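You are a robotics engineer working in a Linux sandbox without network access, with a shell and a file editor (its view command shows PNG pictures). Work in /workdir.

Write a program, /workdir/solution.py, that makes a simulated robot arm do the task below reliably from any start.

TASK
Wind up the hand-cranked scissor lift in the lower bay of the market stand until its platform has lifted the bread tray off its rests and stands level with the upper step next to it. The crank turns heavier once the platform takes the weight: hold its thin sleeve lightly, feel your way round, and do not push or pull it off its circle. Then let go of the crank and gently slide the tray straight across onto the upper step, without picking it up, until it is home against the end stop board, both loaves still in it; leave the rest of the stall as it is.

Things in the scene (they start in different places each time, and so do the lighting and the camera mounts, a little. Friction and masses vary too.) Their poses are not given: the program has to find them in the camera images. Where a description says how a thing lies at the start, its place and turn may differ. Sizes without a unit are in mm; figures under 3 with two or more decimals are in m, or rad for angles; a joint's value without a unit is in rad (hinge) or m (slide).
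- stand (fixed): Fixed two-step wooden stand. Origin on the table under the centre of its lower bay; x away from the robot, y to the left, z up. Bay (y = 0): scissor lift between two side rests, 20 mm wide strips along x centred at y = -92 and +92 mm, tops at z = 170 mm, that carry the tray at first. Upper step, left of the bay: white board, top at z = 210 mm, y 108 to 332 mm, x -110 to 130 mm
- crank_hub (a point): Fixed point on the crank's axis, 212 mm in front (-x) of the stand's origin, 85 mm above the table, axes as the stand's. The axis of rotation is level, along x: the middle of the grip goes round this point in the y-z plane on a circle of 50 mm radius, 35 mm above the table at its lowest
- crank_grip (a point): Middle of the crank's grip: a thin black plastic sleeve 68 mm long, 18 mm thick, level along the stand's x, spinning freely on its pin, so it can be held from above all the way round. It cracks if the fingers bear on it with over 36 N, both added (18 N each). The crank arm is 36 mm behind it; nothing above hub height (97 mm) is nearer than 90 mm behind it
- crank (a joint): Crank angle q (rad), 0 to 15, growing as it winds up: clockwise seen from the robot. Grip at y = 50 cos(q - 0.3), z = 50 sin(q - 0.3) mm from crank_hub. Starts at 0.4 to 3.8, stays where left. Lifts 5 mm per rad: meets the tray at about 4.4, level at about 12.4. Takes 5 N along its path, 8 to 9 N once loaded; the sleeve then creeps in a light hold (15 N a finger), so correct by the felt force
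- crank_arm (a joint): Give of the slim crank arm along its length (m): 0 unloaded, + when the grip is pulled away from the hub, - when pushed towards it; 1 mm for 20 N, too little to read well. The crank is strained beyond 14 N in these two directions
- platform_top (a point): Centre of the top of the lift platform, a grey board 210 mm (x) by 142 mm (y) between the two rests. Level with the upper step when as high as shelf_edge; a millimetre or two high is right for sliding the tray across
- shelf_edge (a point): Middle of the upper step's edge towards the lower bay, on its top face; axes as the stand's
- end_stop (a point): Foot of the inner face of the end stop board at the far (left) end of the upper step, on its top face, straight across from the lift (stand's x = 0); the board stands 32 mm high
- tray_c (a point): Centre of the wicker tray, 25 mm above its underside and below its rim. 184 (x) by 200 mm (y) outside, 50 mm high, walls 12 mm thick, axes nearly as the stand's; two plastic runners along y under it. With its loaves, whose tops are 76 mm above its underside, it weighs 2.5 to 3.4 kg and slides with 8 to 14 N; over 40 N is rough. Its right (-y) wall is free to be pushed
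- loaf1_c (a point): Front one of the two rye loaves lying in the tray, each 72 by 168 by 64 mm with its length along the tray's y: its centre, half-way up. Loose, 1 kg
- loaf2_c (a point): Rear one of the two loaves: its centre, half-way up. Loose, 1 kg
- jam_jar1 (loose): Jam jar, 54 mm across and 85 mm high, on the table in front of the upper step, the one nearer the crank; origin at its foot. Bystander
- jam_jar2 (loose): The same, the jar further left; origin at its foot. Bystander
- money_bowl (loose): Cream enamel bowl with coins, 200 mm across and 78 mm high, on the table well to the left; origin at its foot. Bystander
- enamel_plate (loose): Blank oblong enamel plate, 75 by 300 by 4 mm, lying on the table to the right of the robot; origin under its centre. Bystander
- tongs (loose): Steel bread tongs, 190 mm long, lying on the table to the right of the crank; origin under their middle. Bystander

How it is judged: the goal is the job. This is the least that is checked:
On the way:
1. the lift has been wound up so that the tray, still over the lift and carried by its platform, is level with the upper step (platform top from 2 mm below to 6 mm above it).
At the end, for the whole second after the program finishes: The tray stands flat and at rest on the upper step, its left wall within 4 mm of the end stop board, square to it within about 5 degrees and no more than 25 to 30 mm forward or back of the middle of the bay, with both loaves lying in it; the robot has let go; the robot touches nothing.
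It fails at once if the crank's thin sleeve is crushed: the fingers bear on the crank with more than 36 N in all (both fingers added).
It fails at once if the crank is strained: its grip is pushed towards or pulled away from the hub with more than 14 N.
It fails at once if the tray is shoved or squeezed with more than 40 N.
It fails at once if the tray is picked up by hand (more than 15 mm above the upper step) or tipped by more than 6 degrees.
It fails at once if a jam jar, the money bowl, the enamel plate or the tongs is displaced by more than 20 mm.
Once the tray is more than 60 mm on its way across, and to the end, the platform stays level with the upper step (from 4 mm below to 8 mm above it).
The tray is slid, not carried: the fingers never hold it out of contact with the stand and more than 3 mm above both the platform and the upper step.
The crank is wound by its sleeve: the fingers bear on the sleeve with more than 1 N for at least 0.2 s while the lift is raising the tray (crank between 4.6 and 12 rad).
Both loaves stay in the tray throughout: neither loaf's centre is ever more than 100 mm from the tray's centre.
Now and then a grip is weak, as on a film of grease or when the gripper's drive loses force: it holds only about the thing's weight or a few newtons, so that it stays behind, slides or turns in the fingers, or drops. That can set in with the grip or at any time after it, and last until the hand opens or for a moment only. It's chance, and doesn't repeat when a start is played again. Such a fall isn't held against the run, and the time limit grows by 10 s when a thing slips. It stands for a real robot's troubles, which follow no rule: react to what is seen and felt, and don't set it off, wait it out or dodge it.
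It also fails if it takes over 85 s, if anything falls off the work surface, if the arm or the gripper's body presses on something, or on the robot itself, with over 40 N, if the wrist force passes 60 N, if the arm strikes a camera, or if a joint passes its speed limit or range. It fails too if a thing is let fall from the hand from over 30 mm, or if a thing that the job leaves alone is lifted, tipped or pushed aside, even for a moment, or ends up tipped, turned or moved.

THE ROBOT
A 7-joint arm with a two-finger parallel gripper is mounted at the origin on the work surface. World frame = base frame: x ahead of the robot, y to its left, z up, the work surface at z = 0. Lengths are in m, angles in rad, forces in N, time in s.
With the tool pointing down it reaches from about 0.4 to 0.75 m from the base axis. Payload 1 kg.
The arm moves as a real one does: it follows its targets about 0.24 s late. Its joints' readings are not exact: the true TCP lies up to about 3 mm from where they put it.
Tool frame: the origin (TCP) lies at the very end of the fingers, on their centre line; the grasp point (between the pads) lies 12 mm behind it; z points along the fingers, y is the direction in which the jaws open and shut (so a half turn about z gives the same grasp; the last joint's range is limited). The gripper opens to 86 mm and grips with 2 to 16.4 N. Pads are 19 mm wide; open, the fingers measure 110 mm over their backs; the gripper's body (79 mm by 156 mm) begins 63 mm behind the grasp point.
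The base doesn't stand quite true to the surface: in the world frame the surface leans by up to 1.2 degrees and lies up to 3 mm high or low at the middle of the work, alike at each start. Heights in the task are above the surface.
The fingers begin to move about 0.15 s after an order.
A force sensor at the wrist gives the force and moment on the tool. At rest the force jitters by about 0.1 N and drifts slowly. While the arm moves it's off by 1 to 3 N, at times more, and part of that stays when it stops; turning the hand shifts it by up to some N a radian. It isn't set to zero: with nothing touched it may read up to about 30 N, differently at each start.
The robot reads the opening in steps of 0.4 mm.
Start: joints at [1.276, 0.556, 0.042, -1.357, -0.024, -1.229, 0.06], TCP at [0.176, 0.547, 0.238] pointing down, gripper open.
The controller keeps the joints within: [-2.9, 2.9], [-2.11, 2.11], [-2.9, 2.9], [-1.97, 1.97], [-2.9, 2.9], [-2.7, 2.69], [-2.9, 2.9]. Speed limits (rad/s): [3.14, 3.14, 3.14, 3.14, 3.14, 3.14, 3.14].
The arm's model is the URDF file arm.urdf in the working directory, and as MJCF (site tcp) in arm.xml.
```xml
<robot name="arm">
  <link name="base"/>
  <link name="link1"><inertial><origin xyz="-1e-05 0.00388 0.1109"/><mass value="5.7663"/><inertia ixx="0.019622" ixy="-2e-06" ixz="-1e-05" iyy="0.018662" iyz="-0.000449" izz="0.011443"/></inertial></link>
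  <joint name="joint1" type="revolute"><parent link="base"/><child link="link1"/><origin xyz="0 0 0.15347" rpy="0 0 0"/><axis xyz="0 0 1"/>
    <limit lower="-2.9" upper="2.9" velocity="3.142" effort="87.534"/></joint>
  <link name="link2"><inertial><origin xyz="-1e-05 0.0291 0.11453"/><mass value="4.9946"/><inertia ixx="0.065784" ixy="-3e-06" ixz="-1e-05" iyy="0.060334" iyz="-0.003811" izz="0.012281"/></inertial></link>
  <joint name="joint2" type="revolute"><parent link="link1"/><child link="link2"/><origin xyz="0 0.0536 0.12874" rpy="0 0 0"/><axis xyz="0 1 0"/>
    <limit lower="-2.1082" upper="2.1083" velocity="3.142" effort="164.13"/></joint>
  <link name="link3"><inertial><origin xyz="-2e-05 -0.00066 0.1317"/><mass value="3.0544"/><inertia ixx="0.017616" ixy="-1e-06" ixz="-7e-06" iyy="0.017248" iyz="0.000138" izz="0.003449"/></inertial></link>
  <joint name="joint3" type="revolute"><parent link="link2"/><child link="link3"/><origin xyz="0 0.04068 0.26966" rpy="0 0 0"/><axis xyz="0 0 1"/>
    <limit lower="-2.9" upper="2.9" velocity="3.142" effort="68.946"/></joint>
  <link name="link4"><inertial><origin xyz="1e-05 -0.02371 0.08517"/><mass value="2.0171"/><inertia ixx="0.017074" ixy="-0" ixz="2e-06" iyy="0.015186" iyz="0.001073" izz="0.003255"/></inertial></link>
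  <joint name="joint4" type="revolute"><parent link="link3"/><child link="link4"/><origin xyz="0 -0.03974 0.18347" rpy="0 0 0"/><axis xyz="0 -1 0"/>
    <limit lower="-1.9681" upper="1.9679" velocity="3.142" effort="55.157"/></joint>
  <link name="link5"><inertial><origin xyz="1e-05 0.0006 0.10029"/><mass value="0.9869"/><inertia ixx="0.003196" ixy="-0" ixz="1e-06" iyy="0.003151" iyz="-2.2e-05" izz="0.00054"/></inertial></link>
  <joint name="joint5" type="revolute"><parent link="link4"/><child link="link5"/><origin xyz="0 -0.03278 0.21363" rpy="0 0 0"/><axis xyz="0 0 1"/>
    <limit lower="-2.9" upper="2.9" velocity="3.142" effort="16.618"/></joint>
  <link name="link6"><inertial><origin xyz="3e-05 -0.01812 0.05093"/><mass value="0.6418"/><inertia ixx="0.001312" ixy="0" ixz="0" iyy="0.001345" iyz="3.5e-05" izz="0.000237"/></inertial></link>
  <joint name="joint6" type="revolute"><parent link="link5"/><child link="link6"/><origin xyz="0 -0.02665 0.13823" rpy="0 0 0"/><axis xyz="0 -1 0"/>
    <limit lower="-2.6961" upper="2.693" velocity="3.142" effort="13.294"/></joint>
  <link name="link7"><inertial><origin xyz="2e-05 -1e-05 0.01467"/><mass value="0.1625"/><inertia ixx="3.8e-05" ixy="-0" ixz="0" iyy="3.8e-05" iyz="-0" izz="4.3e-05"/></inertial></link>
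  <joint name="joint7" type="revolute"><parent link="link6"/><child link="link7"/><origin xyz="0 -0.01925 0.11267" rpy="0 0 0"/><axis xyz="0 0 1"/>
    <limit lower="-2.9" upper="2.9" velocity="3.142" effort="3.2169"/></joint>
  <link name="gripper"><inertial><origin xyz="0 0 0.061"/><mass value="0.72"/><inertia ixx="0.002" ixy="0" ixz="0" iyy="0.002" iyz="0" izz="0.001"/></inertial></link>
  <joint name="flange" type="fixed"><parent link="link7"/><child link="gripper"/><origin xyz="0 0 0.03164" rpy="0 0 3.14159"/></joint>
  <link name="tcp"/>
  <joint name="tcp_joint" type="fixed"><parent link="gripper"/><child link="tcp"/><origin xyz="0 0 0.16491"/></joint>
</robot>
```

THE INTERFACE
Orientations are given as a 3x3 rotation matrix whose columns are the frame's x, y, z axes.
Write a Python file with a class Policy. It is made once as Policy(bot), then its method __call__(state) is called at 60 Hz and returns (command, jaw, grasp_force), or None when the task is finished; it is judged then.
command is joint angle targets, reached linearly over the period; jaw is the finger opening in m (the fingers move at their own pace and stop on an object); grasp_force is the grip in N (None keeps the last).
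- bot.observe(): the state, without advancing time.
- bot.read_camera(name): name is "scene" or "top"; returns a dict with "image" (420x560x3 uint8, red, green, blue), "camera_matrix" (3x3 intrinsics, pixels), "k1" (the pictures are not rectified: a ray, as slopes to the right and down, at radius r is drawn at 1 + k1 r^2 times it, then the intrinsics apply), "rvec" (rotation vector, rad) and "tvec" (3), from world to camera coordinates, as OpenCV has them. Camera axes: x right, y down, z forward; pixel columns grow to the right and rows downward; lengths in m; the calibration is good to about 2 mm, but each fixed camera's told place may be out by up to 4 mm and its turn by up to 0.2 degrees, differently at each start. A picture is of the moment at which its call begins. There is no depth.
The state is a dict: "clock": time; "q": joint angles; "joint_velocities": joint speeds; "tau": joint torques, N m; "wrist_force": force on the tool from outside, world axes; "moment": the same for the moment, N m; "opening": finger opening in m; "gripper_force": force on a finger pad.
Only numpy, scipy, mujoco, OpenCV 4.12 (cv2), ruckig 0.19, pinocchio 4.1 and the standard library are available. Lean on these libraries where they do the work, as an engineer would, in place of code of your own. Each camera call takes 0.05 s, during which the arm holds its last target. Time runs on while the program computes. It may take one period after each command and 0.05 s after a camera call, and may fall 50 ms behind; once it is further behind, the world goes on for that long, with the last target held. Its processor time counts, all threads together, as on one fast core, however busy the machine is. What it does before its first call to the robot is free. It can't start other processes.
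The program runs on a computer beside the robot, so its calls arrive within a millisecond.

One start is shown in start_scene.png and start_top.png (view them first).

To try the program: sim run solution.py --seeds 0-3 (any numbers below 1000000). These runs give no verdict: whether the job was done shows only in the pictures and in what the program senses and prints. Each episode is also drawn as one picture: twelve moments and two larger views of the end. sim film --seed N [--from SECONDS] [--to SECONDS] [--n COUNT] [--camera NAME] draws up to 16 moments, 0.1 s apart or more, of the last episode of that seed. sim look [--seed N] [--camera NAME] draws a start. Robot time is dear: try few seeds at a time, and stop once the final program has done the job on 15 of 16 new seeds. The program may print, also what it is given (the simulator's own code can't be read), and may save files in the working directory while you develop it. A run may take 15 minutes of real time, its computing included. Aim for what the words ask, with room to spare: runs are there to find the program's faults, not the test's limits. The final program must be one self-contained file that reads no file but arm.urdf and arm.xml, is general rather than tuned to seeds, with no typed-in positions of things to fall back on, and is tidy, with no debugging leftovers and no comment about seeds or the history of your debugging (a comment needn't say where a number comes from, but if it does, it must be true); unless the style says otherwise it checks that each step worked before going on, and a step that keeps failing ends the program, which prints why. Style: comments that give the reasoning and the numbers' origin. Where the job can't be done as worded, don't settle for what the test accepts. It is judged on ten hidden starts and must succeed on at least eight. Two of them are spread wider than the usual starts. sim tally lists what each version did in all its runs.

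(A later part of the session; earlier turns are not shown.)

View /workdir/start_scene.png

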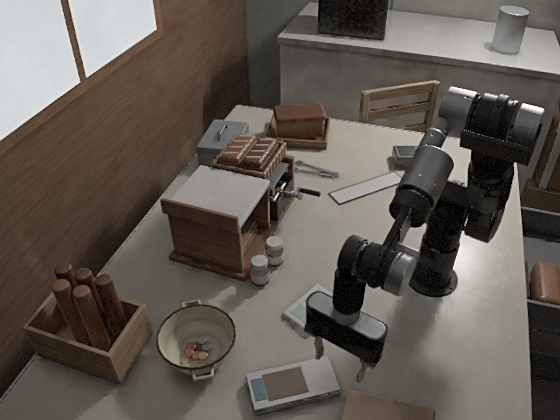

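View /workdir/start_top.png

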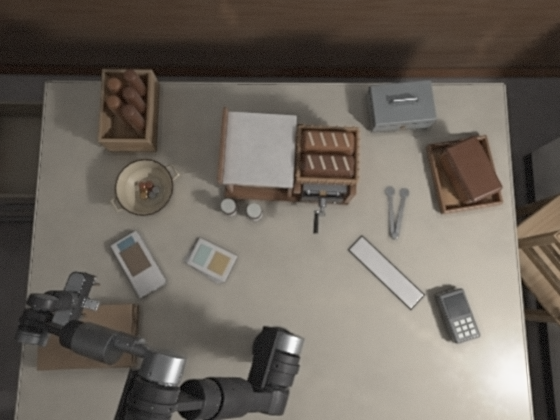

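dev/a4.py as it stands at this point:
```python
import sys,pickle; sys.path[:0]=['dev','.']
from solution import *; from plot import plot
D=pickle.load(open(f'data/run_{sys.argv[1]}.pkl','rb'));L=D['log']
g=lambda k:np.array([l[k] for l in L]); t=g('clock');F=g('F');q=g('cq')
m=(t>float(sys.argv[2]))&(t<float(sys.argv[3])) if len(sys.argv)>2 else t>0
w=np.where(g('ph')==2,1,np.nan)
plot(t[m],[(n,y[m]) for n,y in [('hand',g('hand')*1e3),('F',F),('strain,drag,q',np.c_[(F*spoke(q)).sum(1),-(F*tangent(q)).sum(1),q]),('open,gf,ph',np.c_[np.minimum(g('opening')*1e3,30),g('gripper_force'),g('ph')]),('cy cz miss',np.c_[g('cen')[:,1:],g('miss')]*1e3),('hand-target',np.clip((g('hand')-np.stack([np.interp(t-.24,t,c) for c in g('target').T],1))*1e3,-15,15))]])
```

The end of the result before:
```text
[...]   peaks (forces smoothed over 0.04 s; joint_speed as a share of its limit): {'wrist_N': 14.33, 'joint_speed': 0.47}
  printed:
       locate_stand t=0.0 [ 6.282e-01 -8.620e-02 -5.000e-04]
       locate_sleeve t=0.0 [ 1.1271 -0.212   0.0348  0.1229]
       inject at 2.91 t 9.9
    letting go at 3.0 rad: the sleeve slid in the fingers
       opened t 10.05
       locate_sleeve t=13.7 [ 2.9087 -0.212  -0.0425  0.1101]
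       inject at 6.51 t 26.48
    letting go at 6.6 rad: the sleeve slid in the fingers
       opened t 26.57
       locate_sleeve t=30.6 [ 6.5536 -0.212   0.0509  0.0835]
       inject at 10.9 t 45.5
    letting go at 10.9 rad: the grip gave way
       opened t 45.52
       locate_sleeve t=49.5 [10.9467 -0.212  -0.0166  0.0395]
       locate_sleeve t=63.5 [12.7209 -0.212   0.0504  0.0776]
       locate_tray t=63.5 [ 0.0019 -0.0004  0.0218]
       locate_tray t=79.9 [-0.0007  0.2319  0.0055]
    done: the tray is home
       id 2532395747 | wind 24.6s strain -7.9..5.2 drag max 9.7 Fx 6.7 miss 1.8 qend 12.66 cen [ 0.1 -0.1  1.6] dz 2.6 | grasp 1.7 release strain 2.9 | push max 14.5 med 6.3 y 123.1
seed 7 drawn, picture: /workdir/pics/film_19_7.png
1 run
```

```bash
cd /workdir; python dev/a4.py 2532395747 9 12.5; mv pics/p.png pics/p2.png; python dev/a4.py 2532395747 44 47; mv pics/p.png pics/p3.png;  python dev/a4.py 2532395747 8 55; python -c "
import cv2,numpy as np
a,b=[cv2.imread(f'pics/p{k}.png')[230:1150] for k in (2,3)]
cv2.imwrite('pics/p2.png',np.vstack([a,b]))"
```

View /workdir/pics/p.png

View /workdir/pics/p2.png

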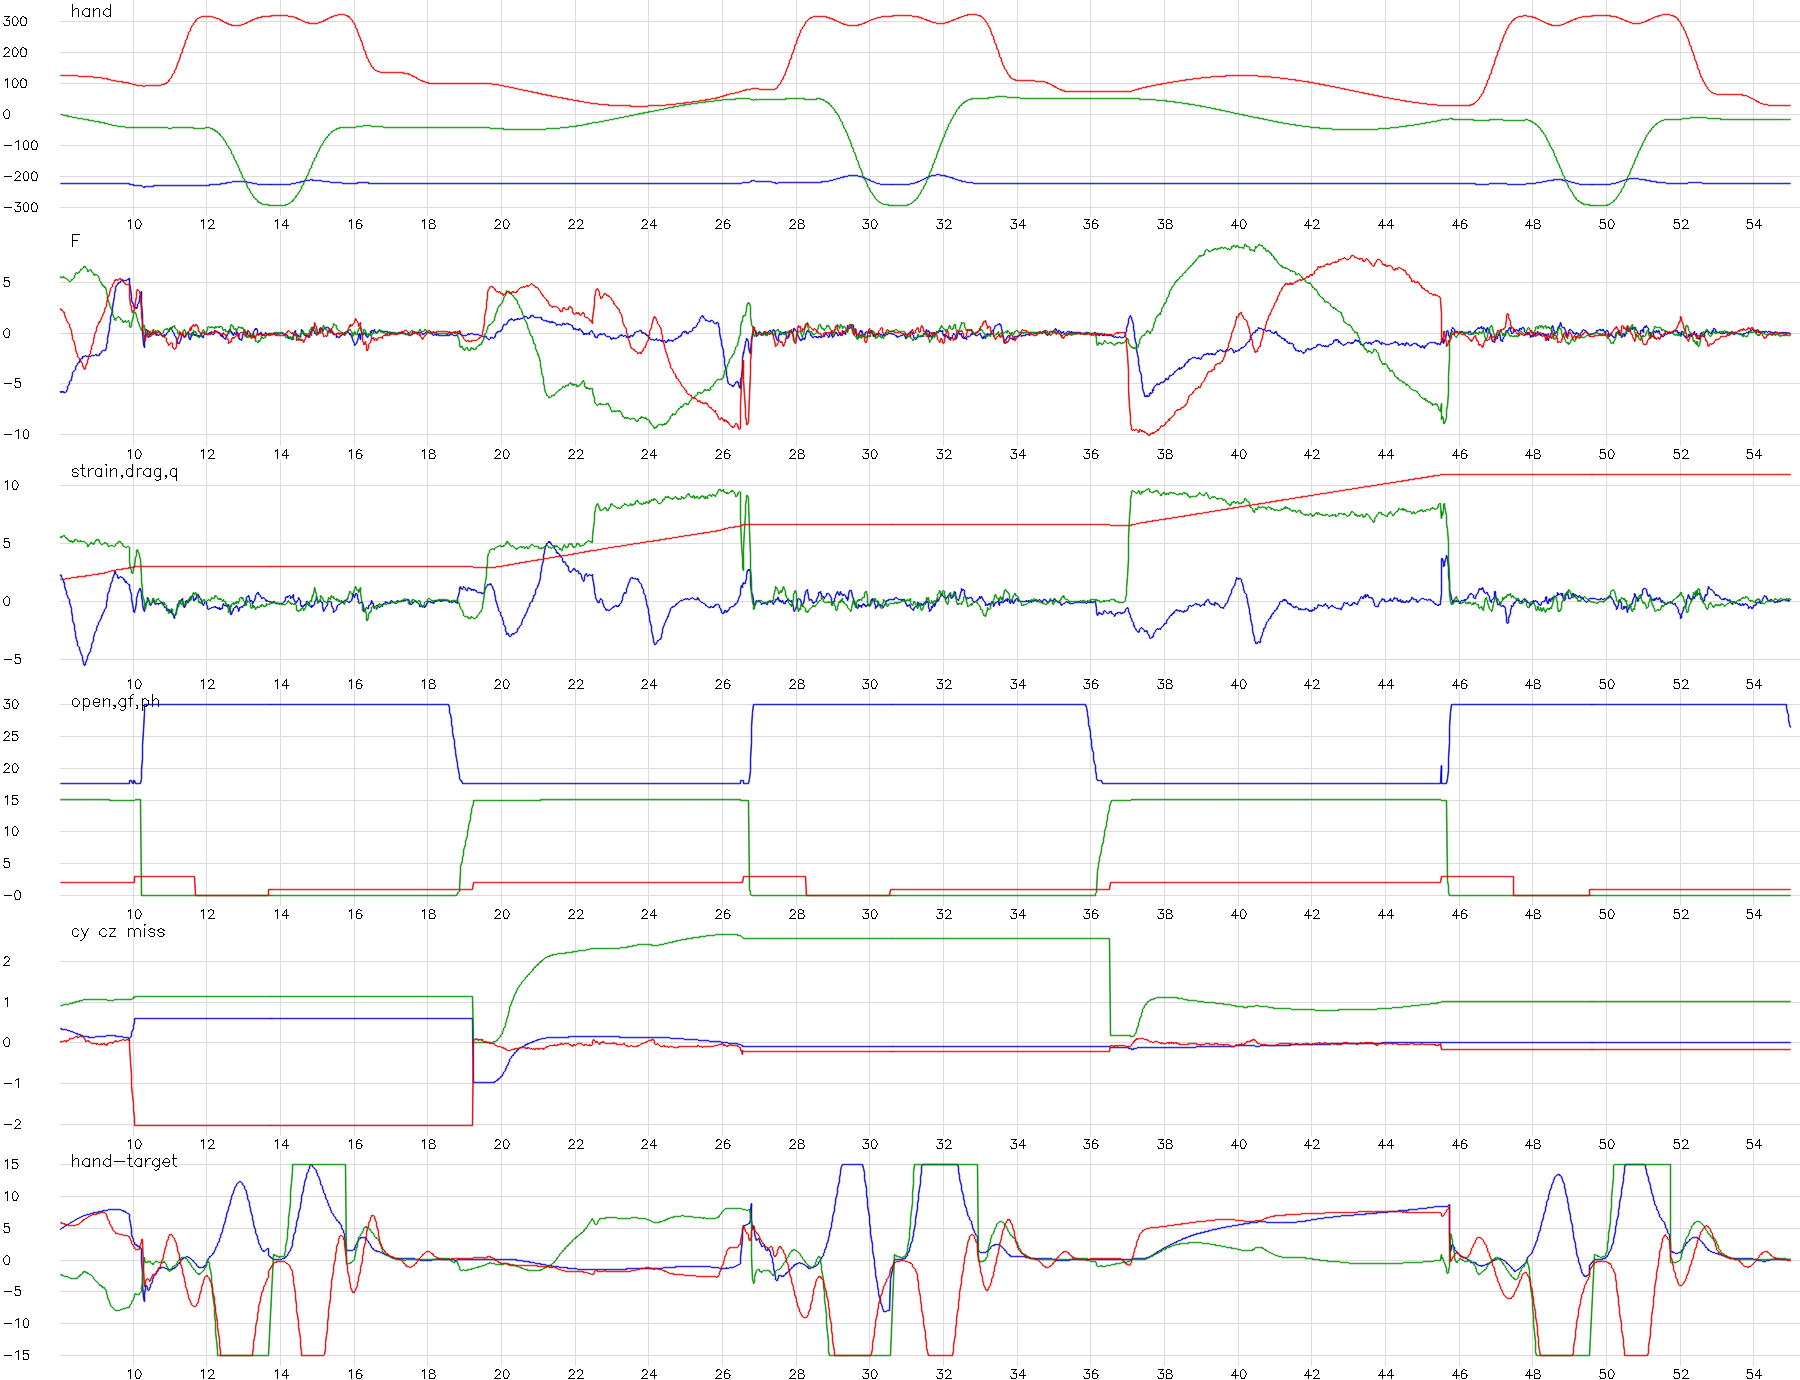

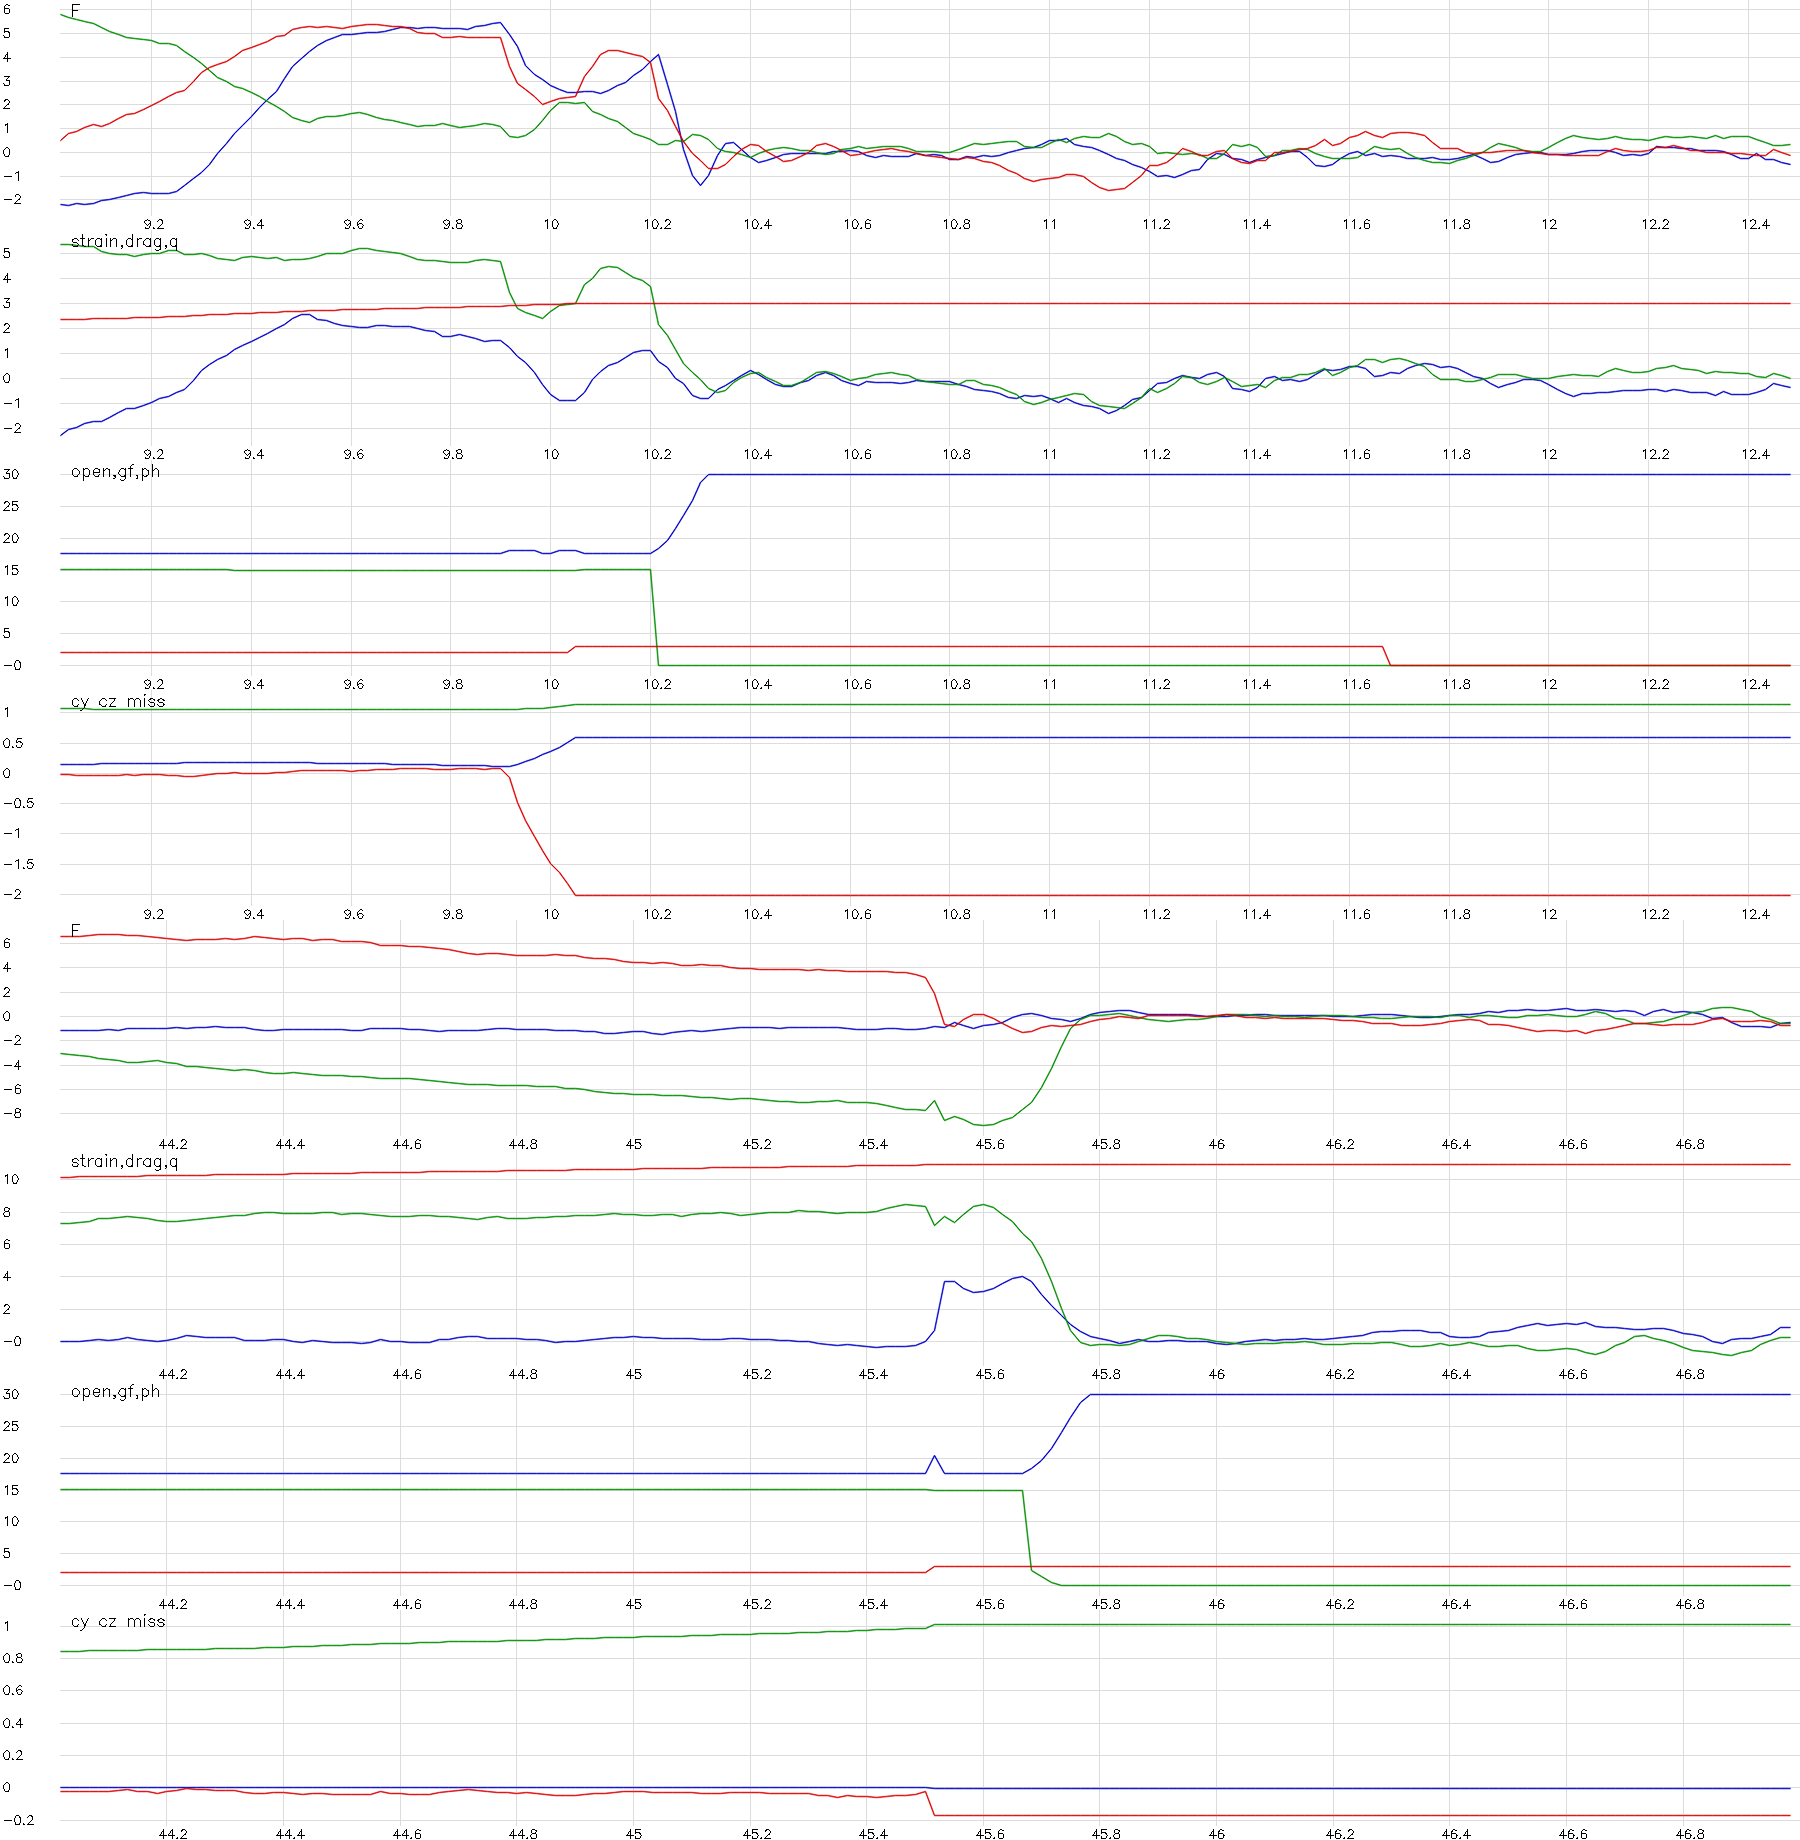

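```bash
cd /workdir; python dev/a4.py 2532395747 53 62; mv pics/p.png pics/p2.png; python dev/a4.py 2532395747 4 10
```

View /workdir/pics/p2.png

View /workdir/pics/p.png

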